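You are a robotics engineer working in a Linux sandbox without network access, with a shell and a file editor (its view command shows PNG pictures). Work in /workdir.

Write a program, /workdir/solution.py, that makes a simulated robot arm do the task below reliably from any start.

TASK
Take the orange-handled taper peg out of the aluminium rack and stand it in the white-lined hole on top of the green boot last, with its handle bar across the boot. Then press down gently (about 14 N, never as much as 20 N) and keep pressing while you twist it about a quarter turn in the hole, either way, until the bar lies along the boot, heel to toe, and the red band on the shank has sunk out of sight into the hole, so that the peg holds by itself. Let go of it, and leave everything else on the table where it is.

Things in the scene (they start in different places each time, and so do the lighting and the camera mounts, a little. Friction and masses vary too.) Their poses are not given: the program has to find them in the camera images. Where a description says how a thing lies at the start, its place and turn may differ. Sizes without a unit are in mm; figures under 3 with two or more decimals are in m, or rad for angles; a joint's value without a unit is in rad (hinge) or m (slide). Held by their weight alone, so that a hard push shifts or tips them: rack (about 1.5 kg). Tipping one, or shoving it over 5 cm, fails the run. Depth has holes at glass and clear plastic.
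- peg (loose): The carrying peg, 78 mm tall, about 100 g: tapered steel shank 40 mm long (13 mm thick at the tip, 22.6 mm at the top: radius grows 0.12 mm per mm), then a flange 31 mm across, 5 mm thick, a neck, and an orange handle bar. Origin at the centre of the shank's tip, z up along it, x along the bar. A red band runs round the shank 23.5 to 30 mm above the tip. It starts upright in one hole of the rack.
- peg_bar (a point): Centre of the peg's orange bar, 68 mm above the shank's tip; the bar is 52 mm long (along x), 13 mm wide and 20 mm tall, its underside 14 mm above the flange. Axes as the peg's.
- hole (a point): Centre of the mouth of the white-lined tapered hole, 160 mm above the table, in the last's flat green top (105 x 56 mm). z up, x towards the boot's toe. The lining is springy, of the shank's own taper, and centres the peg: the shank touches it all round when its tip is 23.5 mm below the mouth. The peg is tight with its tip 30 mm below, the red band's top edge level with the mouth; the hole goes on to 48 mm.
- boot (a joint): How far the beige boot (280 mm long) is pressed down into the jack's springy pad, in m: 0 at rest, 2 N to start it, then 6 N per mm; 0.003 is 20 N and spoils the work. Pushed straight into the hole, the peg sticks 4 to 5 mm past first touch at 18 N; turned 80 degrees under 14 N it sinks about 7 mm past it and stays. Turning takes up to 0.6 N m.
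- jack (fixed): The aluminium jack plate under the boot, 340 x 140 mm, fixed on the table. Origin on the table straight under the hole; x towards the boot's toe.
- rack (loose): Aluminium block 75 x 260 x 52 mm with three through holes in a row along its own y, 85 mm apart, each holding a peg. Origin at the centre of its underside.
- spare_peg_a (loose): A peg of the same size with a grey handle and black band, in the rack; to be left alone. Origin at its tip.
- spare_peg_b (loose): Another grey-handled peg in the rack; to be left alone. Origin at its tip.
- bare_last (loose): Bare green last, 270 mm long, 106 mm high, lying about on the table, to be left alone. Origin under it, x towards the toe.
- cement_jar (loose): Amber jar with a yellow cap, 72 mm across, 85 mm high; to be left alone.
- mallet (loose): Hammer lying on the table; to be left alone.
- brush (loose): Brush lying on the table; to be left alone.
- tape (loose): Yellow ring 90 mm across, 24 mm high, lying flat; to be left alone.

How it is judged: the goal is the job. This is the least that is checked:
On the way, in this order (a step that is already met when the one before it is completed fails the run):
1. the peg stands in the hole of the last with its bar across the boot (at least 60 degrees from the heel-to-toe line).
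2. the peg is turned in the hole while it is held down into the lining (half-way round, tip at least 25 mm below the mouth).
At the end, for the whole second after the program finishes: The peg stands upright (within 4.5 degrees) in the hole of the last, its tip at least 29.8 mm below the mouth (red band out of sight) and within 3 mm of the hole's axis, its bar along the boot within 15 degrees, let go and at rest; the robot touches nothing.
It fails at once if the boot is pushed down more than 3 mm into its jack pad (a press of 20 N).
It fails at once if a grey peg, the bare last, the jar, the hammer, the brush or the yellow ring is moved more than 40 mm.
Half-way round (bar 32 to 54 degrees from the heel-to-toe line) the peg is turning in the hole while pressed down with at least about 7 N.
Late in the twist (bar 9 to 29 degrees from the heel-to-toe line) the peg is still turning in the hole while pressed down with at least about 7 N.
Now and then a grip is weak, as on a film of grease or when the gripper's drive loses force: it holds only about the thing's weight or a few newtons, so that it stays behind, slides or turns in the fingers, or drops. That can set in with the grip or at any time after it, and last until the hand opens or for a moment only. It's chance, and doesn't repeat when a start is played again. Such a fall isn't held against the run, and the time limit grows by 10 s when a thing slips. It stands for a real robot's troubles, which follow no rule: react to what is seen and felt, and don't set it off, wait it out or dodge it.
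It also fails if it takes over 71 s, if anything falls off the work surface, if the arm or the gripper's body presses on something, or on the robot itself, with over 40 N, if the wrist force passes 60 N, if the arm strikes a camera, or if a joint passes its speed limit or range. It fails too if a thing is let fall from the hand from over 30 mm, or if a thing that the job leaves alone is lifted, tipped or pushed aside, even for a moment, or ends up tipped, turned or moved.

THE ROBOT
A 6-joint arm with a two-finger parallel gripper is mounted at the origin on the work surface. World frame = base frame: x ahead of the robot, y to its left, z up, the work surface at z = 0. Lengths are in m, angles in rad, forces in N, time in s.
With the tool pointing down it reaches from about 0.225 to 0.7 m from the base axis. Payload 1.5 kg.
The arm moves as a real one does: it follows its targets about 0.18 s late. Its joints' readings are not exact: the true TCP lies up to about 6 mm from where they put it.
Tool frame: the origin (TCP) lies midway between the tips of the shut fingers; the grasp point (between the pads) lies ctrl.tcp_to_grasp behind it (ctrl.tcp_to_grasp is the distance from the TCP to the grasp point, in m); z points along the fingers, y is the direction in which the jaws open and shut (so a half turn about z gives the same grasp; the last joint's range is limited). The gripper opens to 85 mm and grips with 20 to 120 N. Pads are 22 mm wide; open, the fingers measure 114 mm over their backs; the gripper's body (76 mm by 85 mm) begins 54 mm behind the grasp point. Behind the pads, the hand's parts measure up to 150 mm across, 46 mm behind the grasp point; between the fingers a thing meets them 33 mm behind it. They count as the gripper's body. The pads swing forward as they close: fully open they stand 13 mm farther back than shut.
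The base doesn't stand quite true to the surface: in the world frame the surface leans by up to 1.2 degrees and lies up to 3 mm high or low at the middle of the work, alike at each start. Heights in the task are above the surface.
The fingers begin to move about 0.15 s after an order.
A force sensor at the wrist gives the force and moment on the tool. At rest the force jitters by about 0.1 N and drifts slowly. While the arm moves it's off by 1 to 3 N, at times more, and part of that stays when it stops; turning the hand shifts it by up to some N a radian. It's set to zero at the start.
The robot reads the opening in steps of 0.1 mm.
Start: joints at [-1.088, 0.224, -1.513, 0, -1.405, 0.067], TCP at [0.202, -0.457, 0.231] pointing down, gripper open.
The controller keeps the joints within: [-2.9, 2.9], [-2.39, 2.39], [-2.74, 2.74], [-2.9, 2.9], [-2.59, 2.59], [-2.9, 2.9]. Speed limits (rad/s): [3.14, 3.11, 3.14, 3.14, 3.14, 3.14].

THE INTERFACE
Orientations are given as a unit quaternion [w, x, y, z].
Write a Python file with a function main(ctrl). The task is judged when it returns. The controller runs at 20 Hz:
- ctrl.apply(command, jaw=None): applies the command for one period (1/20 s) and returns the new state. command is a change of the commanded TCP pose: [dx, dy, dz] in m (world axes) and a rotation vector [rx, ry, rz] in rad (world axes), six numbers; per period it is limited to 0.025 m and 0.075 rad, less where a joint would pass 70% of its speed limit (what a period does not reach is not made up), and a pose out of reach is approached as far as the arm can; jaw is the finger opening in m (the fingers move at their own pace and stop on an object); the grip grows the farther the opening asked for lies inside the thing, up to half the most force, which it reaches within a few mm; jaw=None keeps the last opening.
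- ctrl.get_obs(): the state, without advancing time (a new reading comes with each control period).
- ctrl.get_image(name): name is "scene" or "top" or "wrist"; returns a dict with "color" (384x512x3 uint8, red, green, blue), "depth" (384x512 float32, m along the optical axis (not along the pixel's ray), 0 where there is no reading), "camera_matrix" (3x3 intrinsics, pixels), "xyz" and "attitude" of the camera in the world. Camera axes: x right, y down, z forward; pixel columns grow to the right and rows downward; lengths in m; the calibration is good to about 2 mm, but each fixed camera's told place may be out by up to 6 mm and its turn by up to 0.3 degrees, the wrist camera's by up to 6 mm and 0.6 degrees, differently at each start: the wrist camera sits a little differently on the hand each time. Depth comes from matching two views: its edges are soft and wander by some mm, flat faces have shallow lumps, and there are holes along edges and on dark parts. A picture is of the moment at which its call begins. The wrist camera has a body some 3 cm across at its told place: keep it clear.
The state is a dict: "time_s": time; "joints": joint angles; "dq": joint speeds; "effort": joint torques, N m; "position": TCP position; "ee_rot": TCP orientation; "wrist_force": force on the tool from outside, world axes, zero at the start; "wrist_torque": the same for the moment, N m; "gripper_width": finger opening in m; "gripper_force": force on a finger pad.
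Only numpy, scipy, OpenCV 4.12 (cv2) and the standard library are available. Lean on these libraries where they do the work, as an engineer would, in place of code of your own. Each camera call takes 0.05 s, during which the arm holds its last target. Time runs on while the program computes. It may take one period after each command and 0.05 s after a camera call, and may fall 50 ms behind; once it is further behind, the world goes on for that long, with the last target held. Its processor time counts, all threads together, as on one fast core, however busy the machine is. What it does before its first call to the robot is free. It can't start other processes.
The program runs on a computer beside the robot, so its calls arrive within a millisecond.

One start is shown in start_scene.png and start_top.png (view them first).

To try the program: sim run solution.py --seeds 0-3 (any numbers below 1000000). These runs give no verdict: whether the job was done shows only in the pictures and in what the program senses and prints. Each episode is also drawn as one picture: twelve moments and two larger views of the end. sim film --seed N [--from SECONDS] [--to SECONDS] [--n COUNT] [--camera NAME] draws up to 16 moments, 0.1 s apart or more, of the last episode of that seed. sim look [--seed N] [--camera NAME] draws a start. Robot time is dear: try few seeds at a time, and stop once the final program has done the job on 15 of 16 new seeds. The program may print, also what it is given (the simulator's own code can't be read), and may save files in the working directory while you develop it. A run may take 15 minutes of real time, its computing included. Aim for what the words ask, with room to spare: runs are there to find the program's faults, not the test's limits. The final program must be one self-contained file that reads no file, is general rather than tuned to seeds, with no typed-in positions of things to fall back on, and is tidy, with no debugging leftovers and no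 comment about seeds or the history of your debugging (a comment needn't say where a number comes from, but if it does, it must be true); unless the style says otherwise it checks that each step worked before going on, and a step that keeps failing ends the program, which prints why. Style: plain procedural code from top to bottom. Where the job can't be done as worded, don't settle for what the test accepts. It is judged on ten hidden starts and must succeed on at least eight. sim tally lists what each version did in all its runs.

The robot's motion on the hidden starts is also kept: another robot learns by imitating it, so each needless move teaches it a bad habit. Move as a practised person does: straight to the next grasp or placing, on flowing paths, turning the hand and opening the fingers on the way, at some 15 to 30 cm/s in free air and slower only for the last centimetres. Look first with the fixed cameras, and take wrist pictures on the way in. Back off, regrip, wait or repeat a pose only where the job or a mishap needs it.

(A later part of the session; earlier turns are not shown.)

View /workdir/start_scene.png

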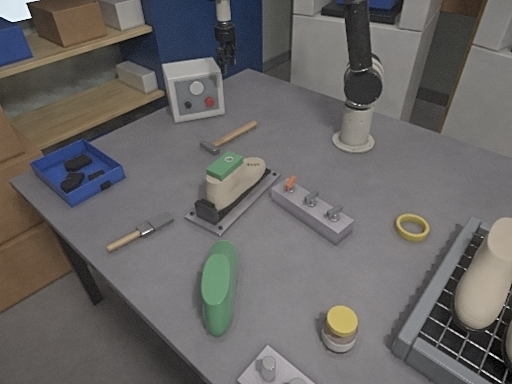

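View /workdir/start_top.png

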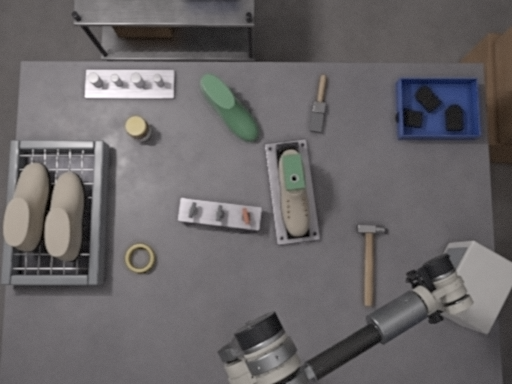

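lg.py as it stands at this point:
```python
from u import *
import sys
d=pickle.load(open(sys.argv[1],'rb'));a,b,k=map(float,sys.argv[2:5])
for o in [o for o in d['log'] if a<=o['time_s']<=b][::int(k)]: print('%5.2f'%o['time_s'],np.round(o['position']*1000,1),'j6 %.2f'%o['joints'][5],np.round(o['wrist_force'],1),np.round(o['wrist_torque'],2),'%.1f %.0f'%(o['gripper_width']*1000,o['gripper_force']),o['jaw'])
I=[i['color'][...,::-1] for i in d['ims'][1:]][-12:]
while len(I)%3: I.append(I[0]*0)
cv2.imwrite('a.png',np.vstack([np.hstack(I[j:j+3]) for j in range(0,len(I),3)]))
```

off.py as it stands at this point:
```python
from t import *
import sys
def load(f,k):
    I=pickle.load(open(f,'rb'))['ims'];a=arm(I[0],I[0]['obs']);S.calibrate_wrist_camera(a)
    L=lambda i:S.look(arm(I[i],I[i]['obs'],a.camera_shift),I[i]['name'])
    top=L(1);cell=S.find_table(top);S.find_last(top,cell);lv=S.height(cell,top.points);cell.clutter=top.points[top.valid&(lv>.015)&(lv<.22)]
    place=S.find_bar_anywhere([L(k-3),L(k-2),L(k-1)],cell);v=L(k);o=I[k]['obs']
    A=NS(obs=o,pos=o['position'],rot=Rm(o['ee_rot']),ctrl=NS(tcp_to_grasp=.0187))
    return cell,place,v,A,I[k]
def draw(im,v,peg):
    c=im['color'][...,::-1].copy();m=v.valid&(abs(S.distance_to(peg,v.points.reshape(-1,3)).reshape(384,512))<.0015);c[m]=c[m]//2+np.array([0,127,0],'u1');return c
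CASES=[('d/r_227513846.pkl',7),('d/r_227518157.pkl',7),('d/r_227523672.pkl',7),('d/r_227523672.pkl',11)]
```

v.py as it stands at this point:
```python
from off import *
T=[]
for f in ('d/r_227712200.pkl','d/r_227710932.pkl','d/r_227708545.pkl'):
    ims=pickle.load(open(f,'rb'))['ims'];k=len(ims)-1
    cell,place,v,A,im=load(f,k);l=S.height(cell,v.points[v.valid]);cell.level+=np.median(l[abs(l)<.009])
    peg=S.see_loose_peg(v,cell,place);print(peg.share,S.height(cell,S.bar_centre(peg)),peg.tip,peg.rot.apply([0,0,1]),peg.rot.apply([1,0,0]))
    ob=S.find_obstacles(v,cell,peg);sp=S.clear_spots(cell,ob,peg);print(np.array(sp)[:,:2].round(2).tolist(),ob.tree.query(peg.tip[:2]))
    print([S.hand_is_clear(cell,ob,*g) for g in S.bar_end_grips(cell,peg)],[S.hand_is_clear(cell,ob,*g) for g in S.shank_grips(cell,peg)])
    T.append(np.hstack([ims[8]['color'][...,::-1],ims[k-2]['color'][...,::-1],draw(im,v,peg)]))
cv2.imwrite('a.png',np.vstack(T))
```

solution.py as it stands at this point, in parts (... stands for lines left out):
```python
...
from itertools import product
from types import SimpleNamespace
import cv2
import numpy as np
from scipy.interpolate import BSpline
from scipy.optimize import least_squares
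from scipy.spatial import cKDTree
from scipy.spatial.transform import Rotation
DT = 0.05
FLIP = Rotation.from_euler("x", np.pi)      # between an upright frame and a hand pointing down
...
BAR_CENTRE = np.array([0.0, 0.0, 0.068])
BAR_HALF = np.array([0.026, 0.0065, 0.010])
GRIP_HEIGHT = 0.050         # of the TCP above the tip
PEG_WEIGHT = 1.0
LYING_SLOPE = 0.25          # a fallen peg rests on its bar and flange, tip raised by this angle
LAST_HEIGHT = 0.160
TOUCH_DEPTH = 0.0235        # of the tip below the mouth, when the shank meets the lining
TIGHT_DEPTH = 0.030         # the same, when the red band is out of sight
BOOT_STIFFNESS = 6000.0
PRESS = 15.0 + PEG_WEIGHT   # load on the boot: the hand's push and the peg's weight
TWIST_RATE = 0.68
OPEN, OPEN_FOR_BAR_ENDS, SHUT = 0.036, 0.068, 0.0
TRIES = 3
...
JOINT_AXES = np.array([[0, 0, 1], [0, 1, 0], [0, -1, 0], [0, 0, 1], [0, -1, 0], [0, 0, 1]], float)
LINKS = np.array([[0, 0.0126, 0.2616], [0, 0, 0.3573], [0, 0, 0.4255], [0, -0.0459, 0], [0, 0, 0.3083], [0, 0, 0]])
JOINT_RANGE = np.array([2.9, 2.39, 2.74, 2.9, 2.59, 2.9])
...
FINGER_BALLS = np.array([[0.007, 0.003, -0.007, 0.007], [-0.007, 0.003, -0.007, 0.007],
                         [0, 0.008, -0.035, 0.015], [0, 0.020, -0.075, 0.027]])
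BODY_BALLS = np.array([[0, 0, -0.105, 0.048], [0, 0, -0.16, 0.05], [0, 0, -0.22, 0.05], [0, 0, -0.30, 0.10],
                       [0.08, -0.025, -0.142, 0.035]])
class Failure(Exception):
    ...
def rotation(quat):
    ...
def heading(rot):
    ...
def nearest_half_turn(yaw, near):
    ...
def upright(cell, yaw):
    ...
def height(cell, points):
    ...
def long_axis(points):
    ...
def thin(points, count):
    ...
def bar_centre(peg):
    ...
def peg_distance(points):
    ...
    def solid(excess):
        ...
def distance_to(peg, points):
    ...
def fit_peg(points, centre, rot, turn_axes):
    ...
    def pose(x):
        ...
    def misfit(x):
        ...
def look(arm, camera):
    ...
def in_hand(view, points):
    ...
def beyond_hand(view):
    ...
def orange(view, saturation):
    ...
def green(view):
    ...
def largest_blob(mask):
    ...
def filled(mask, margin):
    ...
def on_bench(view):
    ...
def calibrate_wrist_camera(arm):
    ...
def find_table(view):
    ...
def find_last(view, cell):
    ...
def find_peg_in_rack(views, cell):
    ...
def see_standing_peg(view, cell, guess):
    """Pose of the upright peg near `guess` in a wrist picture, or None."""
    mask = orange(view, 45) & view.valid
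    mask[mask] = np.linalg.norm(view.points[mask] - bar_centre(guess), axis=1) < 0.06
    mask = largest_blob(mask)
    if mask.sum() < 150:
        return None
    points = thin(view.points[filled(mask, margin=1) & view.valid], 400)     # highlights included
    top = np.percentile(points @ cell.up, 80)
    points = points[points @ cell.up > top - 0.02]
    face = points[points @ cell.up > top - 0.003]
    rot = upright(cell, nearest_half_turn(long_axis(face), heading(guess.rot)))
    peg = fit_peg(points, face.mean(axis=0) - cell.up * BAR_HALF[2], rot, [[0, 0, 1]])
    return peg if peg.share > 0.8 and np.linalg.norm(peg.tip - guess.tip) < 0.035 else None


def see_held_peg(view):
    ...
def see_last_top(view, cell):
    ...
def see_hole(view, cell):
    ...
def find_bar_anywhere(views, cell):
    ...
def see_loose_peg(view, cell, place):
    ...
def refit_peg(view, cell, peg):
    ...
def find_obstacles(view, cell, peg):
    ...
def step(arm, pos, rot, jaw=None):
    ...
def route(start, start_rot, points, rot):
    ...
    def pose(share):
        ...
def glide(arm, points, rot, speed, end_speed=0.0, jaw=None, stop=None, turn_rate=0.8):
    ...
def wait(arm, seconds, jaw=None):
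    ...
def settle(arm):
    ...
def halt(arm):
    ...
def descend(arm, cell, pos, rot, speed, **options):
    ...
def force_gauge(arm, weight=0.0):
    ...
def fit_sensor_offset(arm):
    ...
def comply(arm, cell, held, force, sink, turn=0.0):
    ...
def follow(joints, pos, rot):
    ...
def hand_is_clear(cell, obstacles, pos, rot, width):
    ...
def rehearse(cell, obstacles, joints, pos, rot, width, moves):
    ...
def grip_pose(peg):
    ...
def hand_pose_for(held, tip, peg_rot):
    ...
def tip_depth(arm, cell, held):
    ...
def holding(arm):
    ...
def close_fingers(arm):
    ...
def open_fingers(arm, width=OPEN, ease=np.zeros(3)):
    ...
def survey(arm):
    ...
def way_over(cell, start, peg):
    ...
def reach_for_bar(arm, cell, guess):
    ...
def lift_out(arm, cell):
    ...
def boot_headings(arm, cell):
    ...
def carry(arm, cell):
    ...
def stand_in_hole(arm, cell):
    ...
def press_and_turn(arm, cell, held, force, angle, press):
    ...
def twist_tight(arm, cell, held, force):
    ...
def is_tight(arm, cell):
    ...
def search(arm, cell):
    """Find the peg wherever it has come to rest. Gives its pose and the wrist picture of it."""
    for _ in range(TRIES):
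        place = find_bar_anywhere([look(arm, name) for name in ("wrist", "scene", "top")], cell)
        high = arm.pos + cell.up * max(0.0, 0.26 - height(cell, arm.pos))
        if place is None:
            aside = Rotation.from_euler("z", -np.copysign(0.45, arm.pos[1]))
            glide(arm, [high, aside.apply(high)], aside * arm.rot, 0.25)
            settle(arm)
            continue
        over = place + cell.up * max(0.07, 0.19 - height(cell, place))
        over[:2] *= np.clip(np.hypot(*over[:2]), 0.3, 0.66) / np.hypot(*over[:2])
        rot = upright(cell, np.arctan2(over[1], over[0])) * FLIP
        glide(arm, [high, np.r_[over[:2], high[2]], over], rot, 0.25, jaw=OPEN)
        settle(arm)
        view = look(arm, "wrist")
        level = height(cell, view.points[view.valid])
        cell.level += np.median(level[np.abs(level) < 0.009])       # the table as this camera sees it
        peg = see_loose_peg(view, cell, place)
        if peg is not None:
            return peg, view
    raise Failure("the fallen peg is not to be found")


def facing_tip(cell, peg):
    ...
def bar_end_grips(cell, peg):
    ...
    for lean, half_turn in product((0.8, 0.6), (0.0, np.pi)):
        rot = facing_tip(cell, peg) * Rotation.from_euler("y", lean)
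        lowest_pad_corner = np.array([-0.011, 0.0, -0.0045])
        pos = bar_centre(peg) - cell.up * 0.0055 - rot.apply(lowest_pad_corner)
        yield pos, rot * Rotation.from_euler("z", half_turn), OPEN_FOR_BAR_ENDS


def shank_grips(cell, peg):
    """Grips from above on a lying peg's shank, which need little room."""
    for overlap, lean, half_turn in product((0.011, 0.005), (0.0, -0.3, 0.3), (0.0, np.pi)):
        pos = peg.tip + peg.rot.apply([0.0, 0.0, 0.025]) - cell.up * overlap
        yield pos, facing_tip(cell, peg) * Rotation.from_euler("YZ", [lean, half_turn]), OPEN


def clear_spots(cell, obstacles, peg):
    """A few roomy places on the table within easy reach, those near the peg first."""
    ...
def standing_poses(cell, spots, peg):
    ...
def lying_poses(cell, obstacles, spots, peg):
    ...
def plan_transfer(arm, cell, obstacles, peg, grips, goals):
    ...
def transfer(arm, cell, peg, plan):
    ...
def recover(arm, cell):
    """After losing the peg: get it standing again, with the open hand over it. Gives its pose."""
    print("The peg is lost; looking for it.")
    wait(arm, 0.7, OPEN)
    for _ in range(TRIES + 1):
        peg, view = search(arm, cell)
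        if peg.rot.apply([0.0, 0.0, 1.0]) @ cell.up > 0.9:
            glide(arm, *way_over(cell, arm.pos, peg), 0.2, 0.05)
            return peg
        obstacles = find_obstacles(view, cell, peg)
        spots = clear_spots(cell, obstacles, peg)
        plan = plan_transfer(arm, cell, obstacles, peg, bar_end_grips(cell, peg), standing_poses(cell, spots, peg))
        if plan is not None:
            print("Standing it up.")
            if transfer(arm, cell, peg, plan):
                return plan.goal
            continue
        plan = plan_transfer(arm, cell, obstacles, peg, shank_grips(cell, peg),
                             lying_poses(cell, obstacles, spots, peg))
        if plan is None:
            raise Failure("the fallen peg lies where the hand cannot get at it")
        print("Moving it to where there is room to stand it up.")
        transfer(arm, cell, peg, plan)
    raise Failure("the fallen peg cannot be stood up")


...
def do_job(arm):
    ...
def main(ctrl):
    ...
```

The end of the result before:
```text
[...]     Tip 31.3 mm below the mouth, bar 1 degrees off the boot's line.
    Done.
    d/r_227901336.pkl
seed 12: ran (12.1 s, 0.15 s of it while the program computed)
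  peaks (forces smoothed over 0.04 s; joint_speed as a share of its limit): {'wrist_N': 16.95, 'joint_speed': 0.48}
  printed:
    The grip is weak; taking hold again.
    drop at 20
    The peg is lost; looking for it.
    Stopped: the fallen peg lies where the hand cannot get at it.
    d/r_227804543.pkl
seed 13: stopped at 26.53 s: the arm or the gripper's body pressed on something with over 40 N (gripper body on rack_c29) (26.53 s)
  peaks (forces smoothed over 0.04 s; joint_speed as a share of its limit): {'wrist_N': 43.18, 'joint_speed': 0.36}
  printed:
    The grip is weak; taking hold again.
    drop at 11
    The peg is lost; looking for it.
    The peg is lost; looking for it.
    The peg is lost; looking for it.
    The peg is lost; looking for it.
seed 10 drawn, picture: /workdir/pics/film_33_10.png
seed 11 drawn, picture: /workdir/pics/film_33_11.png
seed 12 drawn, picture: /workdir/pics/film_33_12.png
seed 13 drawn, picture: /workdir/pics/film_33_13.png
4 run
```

```bash
cd /workdir; sim film --seed 13 --from 8 --to 26.5 --n 12 --camera wrist; python3 lg.py d/r_227804543.pkl 0 0 1
```

View /workdir/pics/film_33_13.png

View /workdir/a.png

```text
picture: /workdir/pics/part_0_13.png
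```

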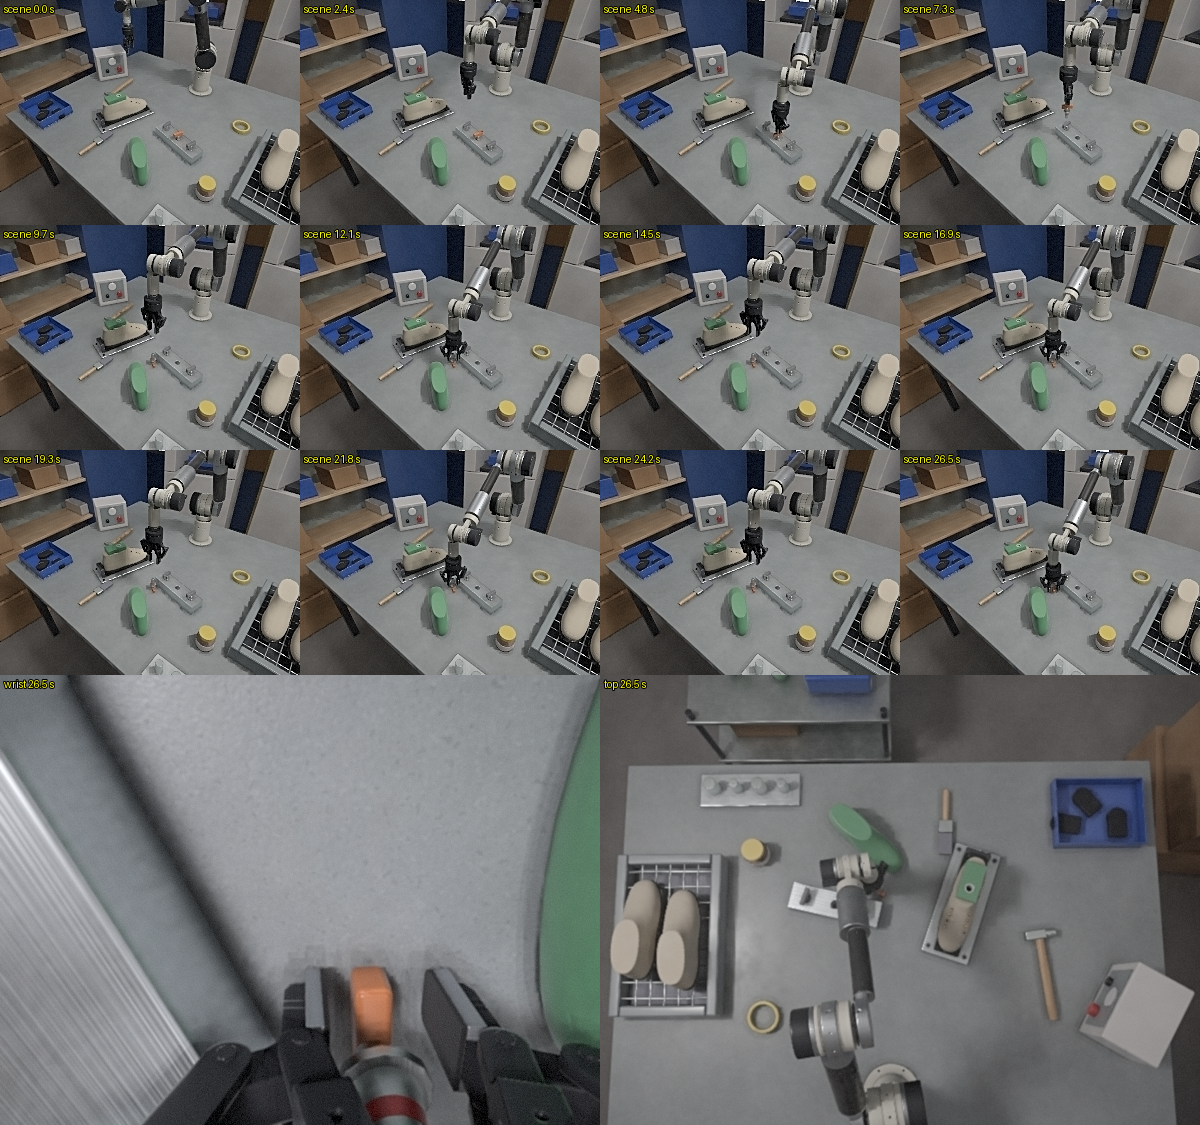

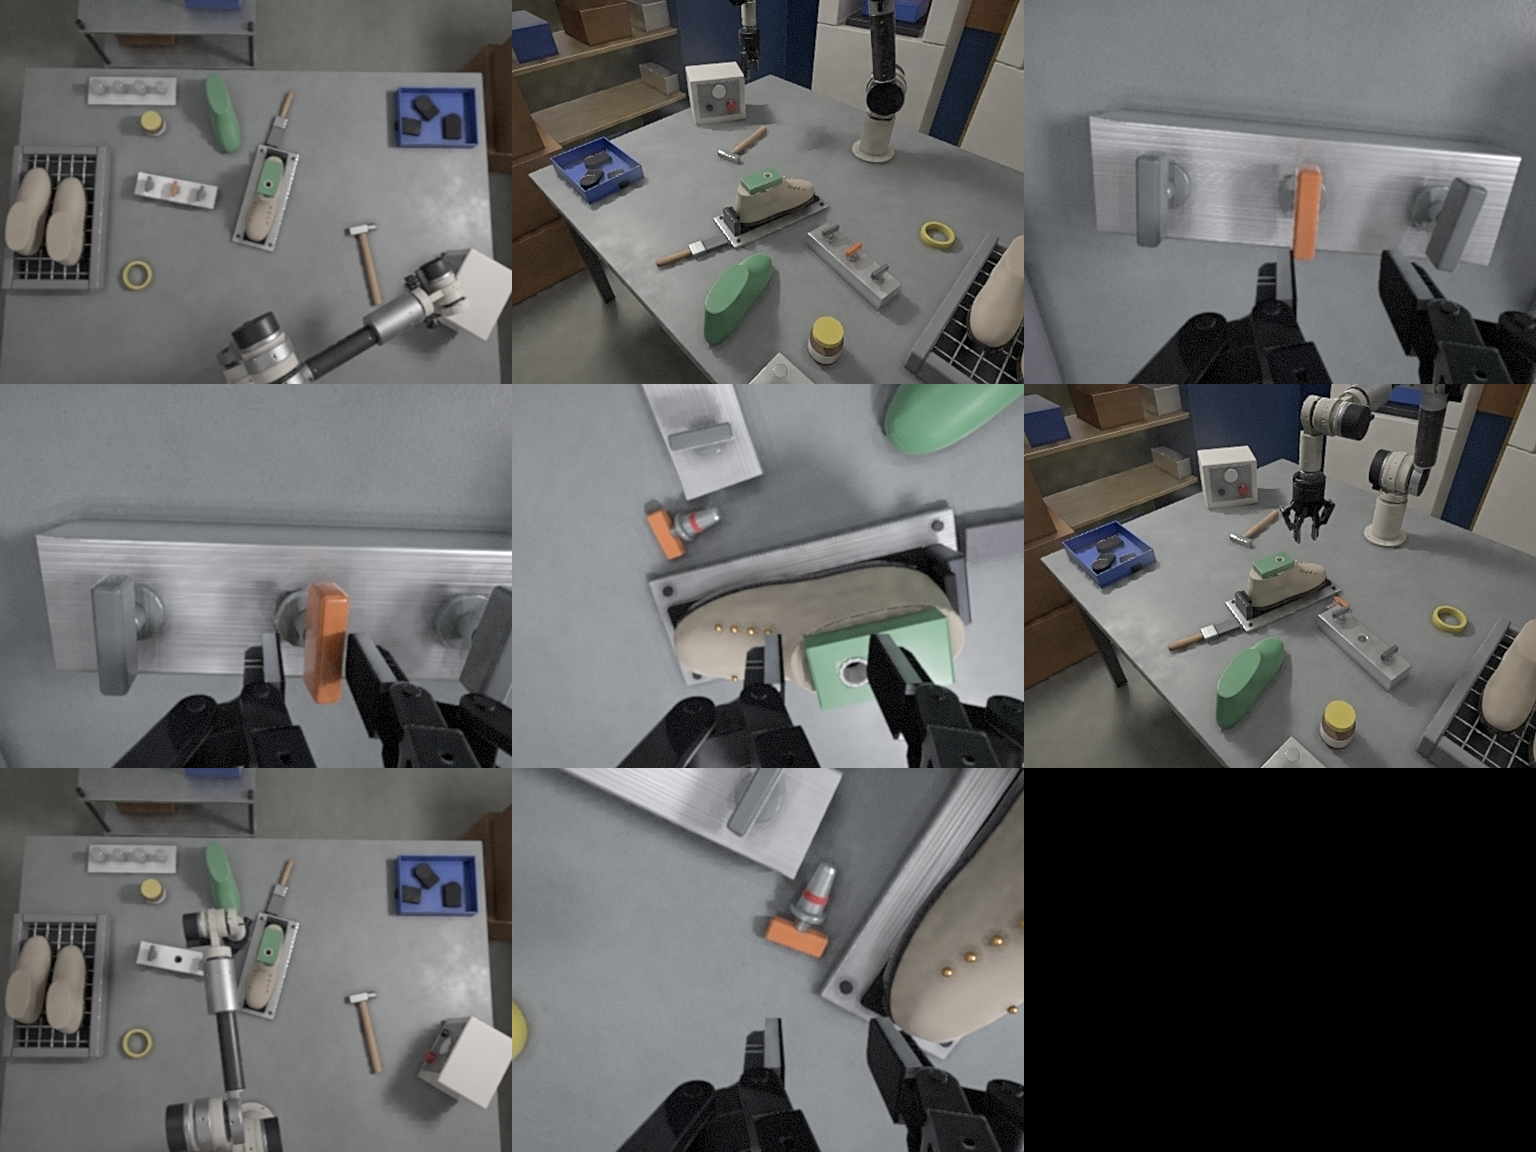

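```bash
cd /workdir; python3 - <<'E'
s=open('solution.py').read()
def rep(a,b):
    global s
    assert s.count(a)==1,(s.count(a),a)
    s=s.replace(a,b)
rep('''    return peg if peg.share > 0.8 and np.linalg.norm(peg.tip - guess.tip) < 0.035 else None''','''    plausible = np.linalg.norm(peg.tip - guess.tip) < 0.035 and height(cell, peg.tip) > -0.015
    return peg if plausible and peg.share > 0.8 else None''')
rep('''def shank_grips(cell, peg):
    """Grips from above on a lying peg's shank, which need little room."""
''','''def upright_grips(cell, peg):
    """Grips from above on a lying peg's shank or bar ends, which need little room."""
''')
rep('''[lean, half_turn]), OPEN
''','''[lean, half_turn]), OPEN
    for lean, half_turn in product((0.0, 0.3), (0.0, np.pi)):
        rot = facing_tip(cell, peg) * Rotation.from_euler("YZ", [lean, half_turn])
        yield bar_centre(peg) - cell.up * 0.004, rot, 2 * BAR_HALF[0] + 0.008
''')
rep("peg, shank_grips(cell, peg),","peg, upright_grips(cell, peg),")
rep('raise Failure("the fallen peg is not to be found")','raise Failure("the fallen peg is not to be seen standing or lying on its side")')
open('solution.py','w').write(s)
E
cat > v.py <<'E'
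from off import *
f='d/r_227804543.pkl';k=len(pickle.load(open(f,'rb'))['ims'])-1
cell,place,v,A,im=load(f,k);l=S.height(cell,v.points[v.valid]);cell.level+=np.median(l[abs(l)<.009])
peg=S.see_loose_peg(v,cell,place);ob=S.find_obstacles(v,cell,peg);sp=S.clear_spots(cell,ob,peg)
print([S.hand_is_clear(cell,ob,*g) for g in S.bar_end_grips(cell,peg)],[S.hand_is_clear(cell,ob,*g) for g in S.upright_grips(cell,peg)])
print(S.plan_transfer(A,cell,ob,peg,S.upright_grips(cell,peg),S.lying_poses(cell,ob,sp,peg)))
E
python3 v.py; cat solution.py
```

```text
[False, False, True, True] [False, False, False, False, False, False, False, False, False, False, False, False, True, True, True, True]
namespace(moves=[([array([0.4269, 0.1057, 0.1879]), array([0.4269, 0.1057, 0.0646])], Rotation.from_matrix(array([[ 0.9933, -0.1141,  0.0156],
                            [-0.1141, -0.9935, -0.0037],
                            [ 0.0159,  0.0019, -0.9999]]))), ([array([0.4278, 0.1055, 0.0046])], Rotation.from_matrix(array([[ 0.9933, -0.1141,  0.0156],
                            [-0.1141, -0.9935, -0.0037],
                            [ 0.0159,  0.0019, -0.9999]]))), ([array([0.425 , 0.1061, 0.1903]), array([0.4237, 0.1064, 0.2703]), array([ 0.3326, -0.2067,  0.2701]), array([ 0.3339, -0.207 ,  0.1901]), array([ 0.3366, -0.2077,  0.0173])], Rotation.from_matrix(array([[ 0.4695,  0.8829,  0.0041],
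                            [ 0.8829, -0.4694, -0.0121],
                            [-0.0087,  0.0093, -0.9999]]))), ([array([ 0.336 , -0.207 ,  0.0873])], Rotation.from_matrix(array([[ 0.4695,  0.8829,  0.0041],
                            [ 0.8829, -0.4694, -0.0121],
                            [-0.0087,  0.0093, -0.9999]])))], width=np.float64(0.06), goal=namespace(tip=array([ 0.3675, -0.1495,  0.0264]), rot=Rotation.from_matrix(array([[ 0.8818, -0.1317, -0.4528],
                            [-0.4713, -0.2146, -0.8555],
                            [ 0.0155,  0.9678, -0.2513]]))))
"""Take the orange peg from the rack, stand it in the boot last and twist it tight.

The fixed cameras give rough places, the wrist camera refines them on the way in, and the wrist
force sensor governs the press. A weak grip is renewed; a fallen peg is stood up and taken again.
Units are m, rad, N and s.
"""
from itertools import product
from types import SimpleNamespace

import cv2
import numpy as np
from scipy.interpolate import BSpline
from scipy.optimize import least_squares
from scipy.spatial import cKDTree
from scipy.spatial.transform import Rotation

DT = 0.05
FLIP = Rotation.from_euler("x", np.pi)      # between an upright frame and a hand pointing down

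# The peg, in its own frame: origin at the tip, z up the shank, x along the bar.
BAR_CENTRE = np.array([0.0, 0.0, 0.068])
BAR_HALF = np.array([0.026, 0.0065, 0.010])
GRIP_HEIGHT = 0.050         # of the TCP above the tip
PEG_WEIGHT = 1.0
LYING_SLOPE = 0.25          # a fallen peg rests on its bar and flange, tip raised by this angle

LAST_HEIGHT = 0.160
TOUCH_DEPTH = 0.0235        # of the tip below the mouth, when the shank meets the lining
TIGHT_DEPTH = 0.030         # the same, when the red band is out of sight
BOOT_STIFFNESS = 6000.0

PRESS = 15.0 + PEG_WEIGHT   # load on the boot: the hand's push and the peg's weight
TWIST_RATE = 0.68
OPEN, OPEN_FOR_BAR_ENDS, SHUT = 0.036, 0.068, 0.0
TRIES = 3

# The arm: for each joint, its axis and the offset from it to the next joint (last: to the TCP).
JOINT_AXES = np.array([[0, 0, 1], [0, 1, 0], [0, -1, 0], [0, 0, 1], [0, -1, 0], [0, 0, 1]], float)
LINKS = np.array([[0, 0.0126, 0.2616], [0, 0, 0.3573], [0, 0, 0.4255], [0, -0.0459, 0], [0, 0, 0.3083], [0, 0, 0]])
JOINT_RANGE = np.array([2.9, 2.39, 2.74, 2.9, 2.59, 2.9])

# Balls (x, y, z, radius) in the tool frame: round a finger, with y counted from its pad, and round
# the gripper's body, the wrist and the camera.
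FINGER_BALLS = np.array([[0.007, 0.003, -0.007, 0.007], [-0.007, 0.003, -0.007, 0.007],
                         [0, 0.008, -0.035, 0.015], [0, 0.020, -0.075, 0.027]])
BODY_BALLS = np.array([[0, 0, -0.105, 0.048], [0, 0, -0.16, 0.05], [0, 0, -0.22, 0.05], [0, 0, -0.30, 0.10],
                       [0.08, -0.025, -0.142, 0.035]])


class Failure(Exception):
    """A step that cannot be completed."""


# ---------------------------------------------------------------- geometry

def rotation(quat):
    return Rotation.from_quat(np.roll(quat, -1))


def heading(rot):
    x = rot.apply([1.0, 0.0, 0.0])
    return np.arctan2(x[1], x[0])


def nearest_half_turn(yaw, near):
    """The heading of the same undirected line that is closest to `near`."""
    return near + (yaw - near + np.pi / 2) % np.pi - np.pi / 2


def upright(cell, yaw):
    """A frame that stands square on the table with the given heading."""
    return Rotation.from_rotvec(np.cross([0.0, 0.0, 1.0], cell.up)) * Rotation.from_euler("z", yaw)


def height(cell, points):
    return points @ cell.up - cell.level


def long_axis(points):
    """Heading of the direction in which the points spread most."""
    x, y = np.linalg.eigh(np.cov(points[:, :2].T))[1][:, 1]
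    return np.arctan2(y, x)


def thin(points, count):
    return points[::max(1, len(points) // count)]


def bar_centre(peg):
    return peg.tip + peg.rot.apply(BAR_CENTRE)


def peg_distance(points):
    """Signed distance from points, given in the peg's frame, to its bar, flange and shank."""
    def solid(excess):
        return np.linalg.norm(np.maximum(excess, 0), axis=1) + np.minimum(excess.max(axis=1), 0)

    radius, z = np.hypot(points[:, 0], points[:, 1]), points[:, 2]
    bar = solid(np.abs(points - BAR_CENTRE) - BAR_HALF + 0.002) - 0.002
    flange = solid(np.c_[radius - 0.0155, np.abs(z - 0.0425) - 0.0025])
    shank = solid(np.c_[radius - 0.0065 - 0.12 * z, np.abs(z - 0.02) - 0.02])
    return np.minimum(bar, np.minimum(flange, shank))


def distance_to(peg, points):
    return peg_distance((points - peg.tip) @ peg.rot.as_matrix())


def fit_peg(points, centre, rot, turn_axes):
    """Refine a guess of the bar's centre and attitude; it may turn about `turn_axes` (peg frame)."""
    turn_axes = np.array(turn_axes, float)

    def pose(x):
        return centre + x[:3], rot * Rotation.from_rotvec(x[3:] @ turn_axes)

    def misfit(x):
        c, r = pose(x)
        return np.r_[peg_distance((points - c) @ r.as_matrix() + BAR_CENTRE), 0.1 * x[:3]]

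    scale = np.r_[np.full(3, 0.001), np.full(len(turn_axes), 0.03)]
    fit = least_squares(misfit, np.zeros(len(scale)), x_scale=scale, loss="soft_l1",
                        f_scale=0.0005, ftol=1e-4, gtol=None, max_nfev=15)
    c, r = pose(fit.x)
    return SimpleNamespace(tip=c - r.apply(BAR_CENTRE), rot=r,
                           share=np.mean(np.abs(fit.fun) < 0.0015))


# ---------------------------------------------------------------- seeing

def look(arm, camera):
    """A picture, with each pixel's ray and point in the world."""
    obs = arm.ctrl.get_obs()
    image = arm.ctrl.get_image(camera)
    hand_rot = rotation(obs["ee_rot"])
    eye = np.array(image["xyz"], float)
    if camera == "wrist":
        eye += hand_rot.apply(arm.camera_shift)
    depth = image["depth"]
    v, u = np.indices(depth.shape, dtype=np.float32)
    to_ray = rotation(image["attitude"]).as_matrix() @ np.linalg.inv(image["camera_matrix"])
    rays = cv2.transform(cv2.merge([u, v, np.ones_like(u)]), to_ray)
    return SimpleNamespace(hsv=cv2.cvtColor(image["color"], cv2.COLOR_RGB2HSV), eye=eye, rays=rays,
                           points=rays * depth[..., None] + eye.astype(np.float32), valid=depth > 0,
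                           focal=image["camera_matrix"][0][0], hand_pos=obs["position"], hand_rot=hand_rot)


def in_hand(view, points):
    return (points - view.hand_pos) @ view.hand_rot.as_matrix()


def beyond_hand(view):
    """Pixels of a wrist picture that are well away from the hand and its blurred edges."""
    hand = view.valid & (in_hand(view, view.points)[..., 2] < 0.005)
    return cv2.dilate(hand.astype(np.uint8), np.ones((13, 13))) == 0


def orange(view, saturation):
    return cv2.inRange(view.hsv, (3, saturation, 45), (13, 255, 255)) > 0


def green(view):
    return cv2.inRange(view.hsv, (48, 32, 35), (88, 255, 255)) > 0


def largest_blob(mask):
    count, labels, stats, _ = cv2.connectedComponentsWithStats(mask.astype(np.uint8))
    return labels == 1 + np.argmax(stats[1:, cv2.CC_STAT_AREA]) if count > 1 else mask


def filled(mask, margin):
    """The mask's convex hull, less `margin` pixels all round."""
    hull = mask.astype(np.uint8)
    cv2.fillConvexPoly(hull, cv2.convexHull(cv2.findNonZero(hull)), 1)
    return cv2.erode(hull, np.ones((2 * margin + 1,) * 2)) > 0


def on_bench(view):
    """Pixels that show something within the arm's reach."""
    x, y = view.points[..., 0], view.points[..., 1]
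    return view.valid & (x > 0.15) & (x * x + y * y < 0.75 ** 2)


def calibrate_wrist_camera(arm):
    """Find the camera's mounting error from where it sees the pads of the wide-open fingers."""
    view = look(arm, "wrist")
    p = in_hand(view, view.points[view.valid & (view.points[..., 2] > view.hand_pos[2] - 0.01)])
    p = p[(np.abs(p[:, 0]) < 0.025) & (np.abs(np.abs(p[:, 1]) - 0.045) < 0.015) & (p[:, 2] > -0.04)]
    pads = p[p[:, 2] < -0.02]
    if len(pads) < 300:
        raise Failure("the wrist camera does not see the fingers")
    edge = np.percentile(pads[:, 0], 85)
    edge = np.median(pads[np.abs(pads[:, 0] - edge) < 0.0015, 0])
    faces = pads[np.abs(pads[:, 0] - (edge - 0.011)) < 0.005, 1]
    middle = (np.median(faces[faces > 0]) + np.median(faces[faces < 0])) / 2
    end = np.percentile(p[np.abs(p[:, 0] - edge) < 0.001, 2], 99)
    arm.camera_shift = np.clip([0.011 - edge, -middle, -0.0138 - end], -0.008, 0.008)


def find_table(view):
    points = thin(view.points[on_bench(view) & (np.abs(view.points[..., 2]) < 0.025)], 3000)
    basis = np.c_[points[:, :2], np.ones(len(points))]
    near = np.ones(len(points), bool)
    for band in (0.01, 0.006, 0.004, 0.004):
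        plane = np.linalg.lstsq(basis[near], points[near, 2], rcond=None)[0]
        near = np.abs(basis @ plane - points[:, 2]) < band
    up = np.r_[-plane[:2], 1.0]
    return SimpleNamespace(up=up / np.linalg.norm(up), level=plane[2])


def find_last(view, cell):
    """Rough place and heading of the green top, and of the hole in it, from the top camera."""
    level = np.abs(height(cell, view.points) - LAST_HEIGHT) < 0.015
    top = largest_blob(on_bench(view) & green(view) & level)
    if top.sum() < 100:
        raise Failure("the green top of the last is not to be seen")
    inside = filled(top, margin=2) & view.valid
    cell.mouth = view.points[inside][np.argmin(view.hsv[inside, 2])].astype(float)
    cell.mouth += cell.up * (LAST_HEIGHT - height(cell, cell.mouth))
    cell.boot_yaw = long_axis(view.points[top])


def find_peg_in_rack(views, cell):
    """Rough pose of the standing orange peg, from the fixed camera that shows most of its bar."""
    found = []
    for view in views:
        level = np.abs(height(cell, view.points) - 0.085) < 0.02
        found.append(view.points[largest_blob(on_bench(view) & orange(view, 55) & level)])
    bar = max(found, key=len)
    if len(bar) < 12:
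        raise Failure("no orange peg is to be seen in the rack")
    centre = bar.mean(axis=0).astype(float)
    return SimpleNamespace(tip=centre + cell.up * (0.012 - height(cell, centre)),
                           rot=upright(cell, long_axis(bar)))


def see_standing_peg(view, cell, guess):
    """Pose of the upright peg near `guess` in a wrist picture, or None."""
    mask = orange(view, 45) & view.valid
    mask[mask] = np.linalg.norm(view.points[mask] - bar_centre(guess), axis=1) < 0.06
    mask = largest_blob(mask)
    if mask.sum() < 150:
        return None
    points = thin(view.points[filled(mask, margin=1) & view.valid], 400)     # highlights included
    top = np.percentile(points @ cell.up, 80)
    points = points[points @ cell.up > top - 0.02]
    face = points[points @ cell.up > top - 0.003]
    rot = upright(cell, nearest_half_turn(long_axis(face), heading(guess.rot)))
    peg = fit_peg(points, face.mean(axis=0) - cell.up * BAR_HALF[2], rot, [[0, 0, 1]])
    plausible = np.linalg.norm(peg.tip - guess.tip) < 0.035 and height(cell, peg.tip) > -0.015
    return peg if plausible and peg.share > 0.8 else None


def see_held_peg(view):
    """Pose of the peg between the fingers, in the tool frame, or None."""
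    rows = slice(view.valid.shape[0] // 3, None)
    near = view.valid[rows] & (np.abs(view.points[rows, :, 2] - view.hand_pos[2]) < 0.08)
    p = in_hand(view, view.points[rows][near])
    between = (np.abs(p[:, 1]) < 0.0045) & (np.abs(p[:, 0]) < 0.045) & (p[:, 2] > -0.045)
    bar = p[between & orange(view, 30)[rows][near]]
    if len(bar) < 100:
        return None
    p = p[between]
    for pitch in (0.0, 0.3, -0.3, 0.6, -0.6):
        rot = FLIP * Rotation.from_euler("y", pitch)
        x, _, z = (bar @ rot.as_matrix()).T
        centre = rot.apply([np.percentile(x, 95) - BAR_HALF[0], 0.0, np.percentile(z, 70) - BAR_HALF[2]])
        guess = SimpleNamespace(tip=centre - rot.apply(BAR_CENTRE), rot=rot)
        peg = fit_peg(thin(p[distance_to(guess, p) < 0.006], 500), centre, rot, [[0, 1, 0]])
        if np.mean(np.abs(distance_to(peg, bar)) < 0.002) > 0.8:
            peg.tip[1] = 0.0        # the fingers centre it
            return peg
    return None


def see_last_top(view, cell):
    """The green top in a wrist picture: its mask, its level along `up`, and its heading."""
    mask = green(view)
    solid = mask & view.valid
    offset = view.points[solid] - cell.mouth
    solid[solid] = (np.abs(offset @ cell.up) < 0.015) & (np.linalg.norm(offset, axis=1) < 0.11)
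    if solid.sum() < 1500:
        return None
    points = thin(view.points[solid], 3000)
    level = np.median(points @ cell.up)
    face = points[np.abs(points @ cell.up - level) < 0.002]
    angle = np.radians(cv2.minAreaRect(np.float32(face[:, :2] * 1000))[2])
    yaw = cell.boot_yaw + (angle - cell.boot_yaw + np.pi / 4) % (np.pi / 2) - np.pi / 4
    close = face[np.linalg.norm(face - cell.mouth, axis=1) < 0.035]
    return SimpleNamespace(mask=mask, level=np.median(close @ cell.up), yaw=yaw) if len(close) > 30 else None


def see_hole(view, cell):
    """Update the mouth from the rim of the white lining in a wrist picture; False if it isn't seen."""
    top = see_last_top(view, cell)
    if top is None:
        return False
    contours, _ = cv2.findContours(top.mask.astype(np.uint8), cv2.RETR_LIST, cv2.CHAIN_APPROX_NONE)
    for contour in sorted((c for c in contours if len(c) > 50), key=len, reverse=True):
        rays = view.rays[contour[:, 0, 1], contour[:, 0, 0]]
        rim = view.eye + rays * ((top.level - view.eye @ cell.up) / (rays @ cell.up))[:, None]
        middle = rim.mean(axis=0)
        if np.linalg.norm(middle - cell.mouth) > 0.03 or np.ptp(rim, axis=0).max() > 0.045:
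            continue
        fit = least_squares(lambda x: np.linalg.norm(rim[:, :2] - x[:2], axis=1) - x[2],
                            [*middle[:2], 0.013], loss="cauchy", f_scale=0.0004)
        if 0.011 < fit.x[2] < 0.016 and np.median(np.abs(fit.fun)) < 0.0007:
            cell.mouth, cell.boot_yaw = np.r_[fit.x[:2], middle[2]], top.yaw
            return True
    return False


def find_bar_anywhere(views, cell):
    """Rough centre of the largest orange patch of the bar's size in any of the views, or None."""
    best, best_area = None, 1.5e-4
< truncated lines 327-615 >
...rm.rot)))


def carry(arm, cell):
    """Bring the peg over the hole, bar across the boot. False if it is lost on the way."""
    over = cell.mouth + cell.up * (GRIP_HEIGHT + 0.04)
    rise = (over - arm.pos) @ cell.up
    points = [arm.pos + cell.up * rise * 0.4, arm.pos + cell.up * (rise + 0.02), over + cell.up * 0.04, over]
    rot = upright(cell, boot_headings(arm, cell)[1]) * FLIP
    return glide(arm, points, rot, 0.3, 0.05, stop=lambda: not holding(arm))


def stand_in_hole(arm, cell):
    """Lower the peg into the hole. Gives its pose in the hand and a force gauge, or None if it is lost."""
    for _ in range(TRIES):
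        view = look(arm, "wrist")
        held = see_held_peg(view)
        if held is None or not see_hole(view, cell):
            glide(arm, [arm.pos + cell.up * 0.015], arm.rot, 0.1)
            settle(arm)
            if not holding(arm):
                return None
            continue
        across = upright(cell, boot_headings(arm, cell)[1])
        descend(arm, cell, *hand_pose_for(held, cell.mouth + cell.up * 0.002, across), 0.06,
                end_speed=0.025, stop=lambda: not holding(arm))
        if not arm.sensor_offset.any():
            fit_sensor_offset(arm)
        force = force_gauge(arm)
        for _ in range(60):
            if not holding(arm) or force() @ cell.up > 3.5:
                break
            if tip_depth(arm, cell, held) > TOUCH_DEPTH - 0.006:
                return held, force
            comply(arm, cell, held, force(), 0.025)
        halt(arm)
        if not holding(arm):
            return None
        if tip_depth(arm, cell, held) > 0.008:
            return held, force
        print("The tip met something early; lifting to look again.")
        step(arm, arm.pos + cell.up * 0.008, arm.rot)
        glide(arm, [arm.pos + cell.up * 0.045], arm.rot, 0.15)
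        settle(arm)
    raise Failure("the peg does not find the hole")


def press_and_turn(arm, cell, held, force, angle, press):
    """Turn the peg by `angle`, but only while it is pressed home. False if the grip gives."""
    rate, pressed, rest = 0.0, False, 0
    for _ in range(200):
        push = force() @ cell.up
        slid = tip_depth(arm, cell, held) - push / BOOT_STIFFNESS > TIGHT_DEPTH + 0.004
        if arm.weak_time > 0.25 or slid:
            halt(arm)
            return False
        pressed = arm.weak_time == 0 and push > press - (6.0 if pressed else 2.2)
        rate = min(TWIST_RATE, rate + 0.12, np.sqrt(2.5 * abs(angle)), abs(angle) / DT) if pressed else 0.0
        turn = np.sign(angle) * rate * DT
        angle -= turn
        # The peg sinks more easily while it turns, so the hand follows it faster.
        sink = min((0.0008 + 0.0005 * rate) * (press - push) + 0.0012 * rate, 0.01)
        if push > press + 2.0:
            sink = -0.01
        elif arm.weak_time > 0:
            sink = 0.0
        comply(arm, cell, held, force(), sink, turn)
        TRACE("%.2f d %.2f left %.0f" % (arm.obs["time_s"], tip_depth(arm, cell, held) * 1e3, np.degrees(angle)), force().round(1), "%.1f %.0f" % (arm.obs["gripper_width"] * 1e3, arm.obs["gripper_force"]))
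        rest += abs(angle) < 1e-6
        if rest > 5:
            return True
    raise Failure("the press does not build up")


def twist_tight(arm, cell, held, force):
    """Twist until the bar is along the boot and the band has sunk. False if a new grip is needed."""
    if held.tip[2] > GRIP_HEIGHT + 0.012 or (FLIP * held.rot).magnitude() > 0.15:
        return False
    along, press = boot_headings(arm, cell)[0], PRESS
    for _ in range(TRIES):
        angle = along - heading(arm.rot * held.rot)
        if not press_and_turn(arm, cell, held, force, angle, press):
            return False
        view = look(arm, "wrist")
        held, top = see_held_peg(view), see_last_top(view, cell)
        if held is None or top is None:
            return True         # the look after letting go decides
        depth = top.level - (view.hand_pos + view.hand_rot.apply(held.tip)) @ cell.up
        TRACE("held depth", depth, "boot", cell.mouth @ cell.up - top.level, held.tip)
        if depth > TIGHT_DEPTH + 0.0002:
            return True
        print(f"The tip is only {depth * 1000:.1f} mm deep; working it in.")
        # The boot's own sinking shows the load, whatever the force sensor's error.
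        load = 2.0 + BOOT_STIFFNESS * (cell.mouth @ cell.up - top.level)
        press = np.clip(force() @ cell.up + PRESS + 0.8 - load, PRESS, PRESS + 2.0)
        if not press_and_turn(arm, cell, held, force, -np.copysign(0.5, angle), press):
            return False
    raise Failure("the red band does not sink into the hole")


def is_tight(arm, cell):
    """Whether the wrist camera sees the peg sunk in the hole with its bar along the boot."""
    view = look(arm, "wrist")
    guess = SimpleNamespace(tip=cell.mouth - cell.up * TIGHT_DEPTH, rot=upright(cell, cell.boot_yaw))
    peg, top = see_standing_peg(view, cell, guess), see_last_top(view, cell)
    if peg is None or top is None:
        return False
    depth = top.level - peg.tip @ cell.up
    skew = abs(np.degrees(nearest_half_turn(heading(peg.rot) - cell.boot_yaw, 0.0)))
    print(f"Tip {depth * 1000:.1f} mm below the mouth, bar {skew:.0f} degrees off the boot's line.")
    return depth > TIGHT_DEPTH and skew < 10


# ---------------------------------------------------------------- after a fall

def search(arm, cell):
    """Find the peg wherever it has come to rest. Gives its pose and the wrist picture of it."""
    for _ in range(TRIES):
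        place = find_bar_anywhere([look(arm, name) for name in ("wrist", "scene", "top")], cell)
        high = arm.pos + cell.up * max(0.0, 0.26 - height(cell, arm.pos))
        if place is None:
            aside = Rotation.from_euler("z", -np.copysign(0.45, arm.pos[1]))
            glide(arm, [high, aside.apply(high)], aside * arm.rot, 0.25)
            settle(arm)
            continue
        over = place + cell.up * max(0.07, 0.19 - height(cell, place))
        over[:2] *= np.clip(np.hypot(*over[:2]), 0.3, 0.66) / np.hypot(*over[:2])
        rot = upright(cell, np.arctan2(over[1], over[0])) * FLIP
        glide(arm, [high, np.r_[over[:2], high[2]], over], rot, 0.25, jaw=OPEN)
        settle(arm)
        view = look(arm, "wrist")
        level = height(cell, view.points[view.valid])
        cell.level += np.median(level[np.abs(level) < 0.009])       # the table as this camera sees it
        peg = see_loose_peg(view, cell, place)
        if peg is not None:
            return peg, view
    raise Failure("the fallen peg is not to be seen standing or lying on its side")


def facing_tip(cell, peg):
    """The attitude of a hand pointing down with its x towards a lying peg's tip."""
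    axis = peg.rot.apply([0.0, 0.0, 1.0])
    return upright(cell, np.arctan2(-axis[1], -axis[0])) * FLIP


def bar_end_grips(cell, peg):
    """Grips on the ends of a lying peg's bar, the hand leaning back so that it can stand the peg up."""
    for lean, half_turn in product((0.8, 0.6), (0.0, np.pi)):
        rot = facing_tip(cell, peg) * Rotation.from_euler("y", lean)
        lowest_pad_corner = np.array([-0.011, 0.0, -0.0045])
        pos = bar_centre(peg) - cell.up * 0.0055 - rot.apply(lowest_pad_corner)
        yield pos, rot * Rotation.from_euler("z", half_turn), OPEN_FOR_BAR_ENDS


def upright_grips(cell, peg):
    """Grips from above on a lying peg's shank or bar ends, which need little room."""
    for overlap, lean, half_turn in product((0.011, 0.005), (0.0, -0.3, 0.3), (0.0, np.pi)):
        pos = peg.tip + peg.rot.apply([0.0, 0.0, 0.025]) - cell.up * overlap
        yield pos, facing_tip(cell, peg) * Rotation.from_euler("YZ", [lean, half_turn]), OPEN
    for lean, half_turn in product((0.0, 0.3), (0.0, np.pi)):
        rot = facing_tip(cell, peg) * Rotation.from_euler("YZ", [lean, half_turn])
        yield bar_centre(peg) - cell.up * 0.004, rot, 2 * BAR_HALF[0] + 0.008


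def clear_spots(cell, obstacles, peg):
    """A few roomy places on the table within easy reach, those near the peg first."""
    spots = np.array([[r * np.cos(a), r * np.sin(a), 0.0]
                      for r, a in product(np.arange(0.34, 0.57, 0.055), np.arange(-0.6, 0.95, 0.11))])
    spots[:, 2] -= height(cell, spots)
    room = obstacles.tree.query(spots[:, :2])[0]
    cost = np.linalg.norm(spots - peg.tip, axis=1) + 10 * np.maximum(0.0, 0.11 - room)
    return [spots[i] for i in np.argsort(cost)[:6] if room[i] > 0.06]


def standing_poses(cell, spots, peg):
    rots = sorted((upright(cell, yaw) for yaw in np.arange(0, 2 * np.pi, np.pi / 6)),
                  key=lambda rot: (rot * peg.rot.inv()).magnitude())
    return [SimpleNamespace(tip=spot, rot=rot) for spot, rot in product(spots, rots[:8])]


def lying_poses(cell, obstacles, spots, peg):
    """Poses roughly across the arm's reach, with room for a grip on the bar's ends."""
    poses = []
    for spot, swing in product(spots, (1.57, -1.57, 1.2, -1.2, 1.95, -1.95)):
        axis = upright(cell, np.arctan2(spot[1], spot[0]) + swing).apply([-1.0, 0.0, -np.tan(LYING_SLOPE)])
        own_y = [0.0, np.copysign(1.0, peg.rot.apply([0.0, 1.0, 0.0]) @ cell.up), 0.0]
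        rot = Rotation.align_vectors([axis, cell.up], [[0, 0, 1], own_y], [np.inf, 1])[0]
        pose = SimpleNamespace(tip=spot + cell.up * 0.0155 - rot.apply([0.0, 0.0, 0.0425]), rot=rot)
        if hand_is_clear(cell, obstacles, *next(bar_end_grips(cell, pose))):
            poses.append(pose)
    return poses


def plan_transfer(arm, cell, obstacles, peg, grips, goals):
    """The first of the grips and goals that the arm can manage, with the glides for it, or None."""
    up = cell.up
    for pick, pick_rot, width in grips:
        before = pick - pick_rot.apply([0.0, 0.0, 0.06])
        reach = [([np.r_[before[:2], arm.pos[2]], before], pick_rot), ([pick], pick_rot)]
        joints = rehearse(cell, obstacles, arm.obs["joints"], arm.pos, arm.rot, width, reach)
        if joints is None:
            continue
        held = SimpleNamespace(tip=pick_rot.inv().apply(peg.tip - pick), rot=pick_rot.inv() * peg.rot)
        for goal in goals:
            place, rot = hand_pose_for(held, goal.tip + up * 0.012, goal.rot)
            away = place + up * 0.02 - rot.apply([0.0, 0.0, 0.05])
            arch = [point + up * (level - height(cell, point))
                    for point, level in ((pick, 0.19), (pick, 0.27), (place, 0.27), (place, 0.19))]
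            moves = [([*arch, place], rot), ([away], rot)]
            if goal.rot.apply([0.0, 0.0, 1.0]) @ up > 0.9:
                moves.append(way_over(cell, away, goal))
            if rehearse(cell, obstacles, joints, pick, pick_rot, width, moves) is not None:
                return SimpleNamespace(moves=reach + moves, width=width, goal=goal)
    return None


def transfer(arm, cell, peg, plan):
    """Pick up the lying peg and set it down as planned. False if it is lost again."""
    before, ([pick], pick_rot), place, away, *onward = plan.moves
    glide(arm, *before, 0.2, jaw=plan.width, turn_rate=0.6)
    settle(arm)
    closer = refit_peg(look(arm, "wrist"), cell, peg) or peg
    force = force_gauge(arm)
    pick = pick + bar_centre(closer) - bar_centre(peg)
    if not glide(arm, [pick], pick_rot, 0.04, stop=lambda: np.linalg.norm(force()) > 6):
        halt(arm)
        glide(arm, [arm.pos + cell.up * 0.005], arm.rot, 0.05)
    settle(arm)
    if not (close_fingers(arm) and glide(arm, *place, 0.2, 0.01, stop=lambda: not holding(arm), turn_rate=0.6)):
        open_fingers(arm, plan.width)
        return False
    wait(arm, 0.3)
    force = force_gauge(arm)
    glide(arm, [arm.pos - cell.up * 0.025], arm.rot, 0.008, stop=lambda: force() @ cell.up > 2)
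    halt(arm)
    open_fingers(arm, plan.width)
    wait(arm, 0.1)
    glide(arm, *away, 0.1, 0.05)
    for move in onward:
        glide(arm, *move, 0.2, 0.05, turn_rate=0.6)
    return True


def recover(arm, cell):
    """After losing the peg: get it standing again, with the open hand over it. Gives its pose."""
    print("The peg is lost; looking for it.")
    wait(arm, 0.7, OPEN)
    for _ in range(TRIES + 1):
        peg, view = search(arm, cell)
        if peg.rot.apply([0.0, 0.0, 1.0]) @ cell.up > 0.9:
            glide(arm, *way_over(cell, arm.pos, peg), 0.2, 0.05)
            return peg
        obstacles = find_obstacles(view, cell, peg)
        spots = clear_spots(cell, obstacles, peg)
        plan = plan_transfer(arm, cell, obstacles, peg, bar_end_grips(cell, peg), standing_poses(cell, spots, peg))
        if plan is not None:
            print("Standing it up.")
            if transfer(arm, cell, peg, plan):
                return plan.goal
            continue
        plan = plan_transfer(arm, cell, obstacles, peg, upright_grips(cell, peg),
                             lying_poses(cell, obstacles, spots, peg))
        if plan is None:
            raise Failure("the fallen peg lies where the hand cannot get at it")
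        print("Moving it to where there is room to stand it up.")
        transfer(arm, cell, peg, plan)
    raise Failure("the fallen peg cannot be stood up")


# ---------------------------------------------------------------- top to bottom

def do_job(arm):
    cell, peg = survey(arm)
    glide(arm, *way_over(cell, arm.pos, peg), 0.3, 0.1, OPEN)
    for _ in range(2 * TRIES):
        peg = reach_for_bar(arm, cell, peg)
        if peg is None:
            peg = recover(arm, cell)
            continue
        in_hole = np.linalg.norm(peg.tip - (cell.mouth - cell.up * TOUCH_DEPTH)) < 0.02
        held, force = SimpleNamespace(tip=np.array([0.0, 0.0, GRIP_HEIGHT]), rot=FLIP), force_gauge(arm, PEG_WEIGHT)
        if not close_fingers(arm) or not (in_hole or lift_out(arm, cell)):
            print("The grip is weak; taking hold again.")
            open_fingers(arm)
            continue

        if not in_hole:
            stood = carry(arm, cell) and stand_in_hole(arm, cell)
            if not stood:
                peg = recover(arm, cell)
                continue
            held, force = stood

        twisted = twist_tight(arm, cell, held, force)
        open_fingers(arm, ease=cell.up * max(0.0, force() @ cell.up) / BOOT_STIFFNESS)
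        if twisted and is_tight(arm, cell):
            glide(arm, [arm.pos + cell.up * 0.07], arm.rot, 0.2)
            return
        print("The peg is not tight yet; taking hold again.")
        peg = SimpleNamespace(tip=cell.mouth - cell.up * TOUCH_DEPTH, rot=arm.rot * FLIP)
    raise Failure("the grip keeps failing")


def main(ctrl):
    obs = ctrl.get_obs()
    arm = SimpleNamespace(ctrl=ctrl, obs=obs, pos=np.array(obs["position"]), rot=rotation(obs["ee_rot"]), speed=0.0,
                          camera_shift=np.zeros(3), sensor_offset=np.zeros(3), readings=[], weak_time=0.0)
    try:
        do_job(arm)
        print("Done.")
    except Failure as reason:
        print(f"Stopped: {reason}.")
```

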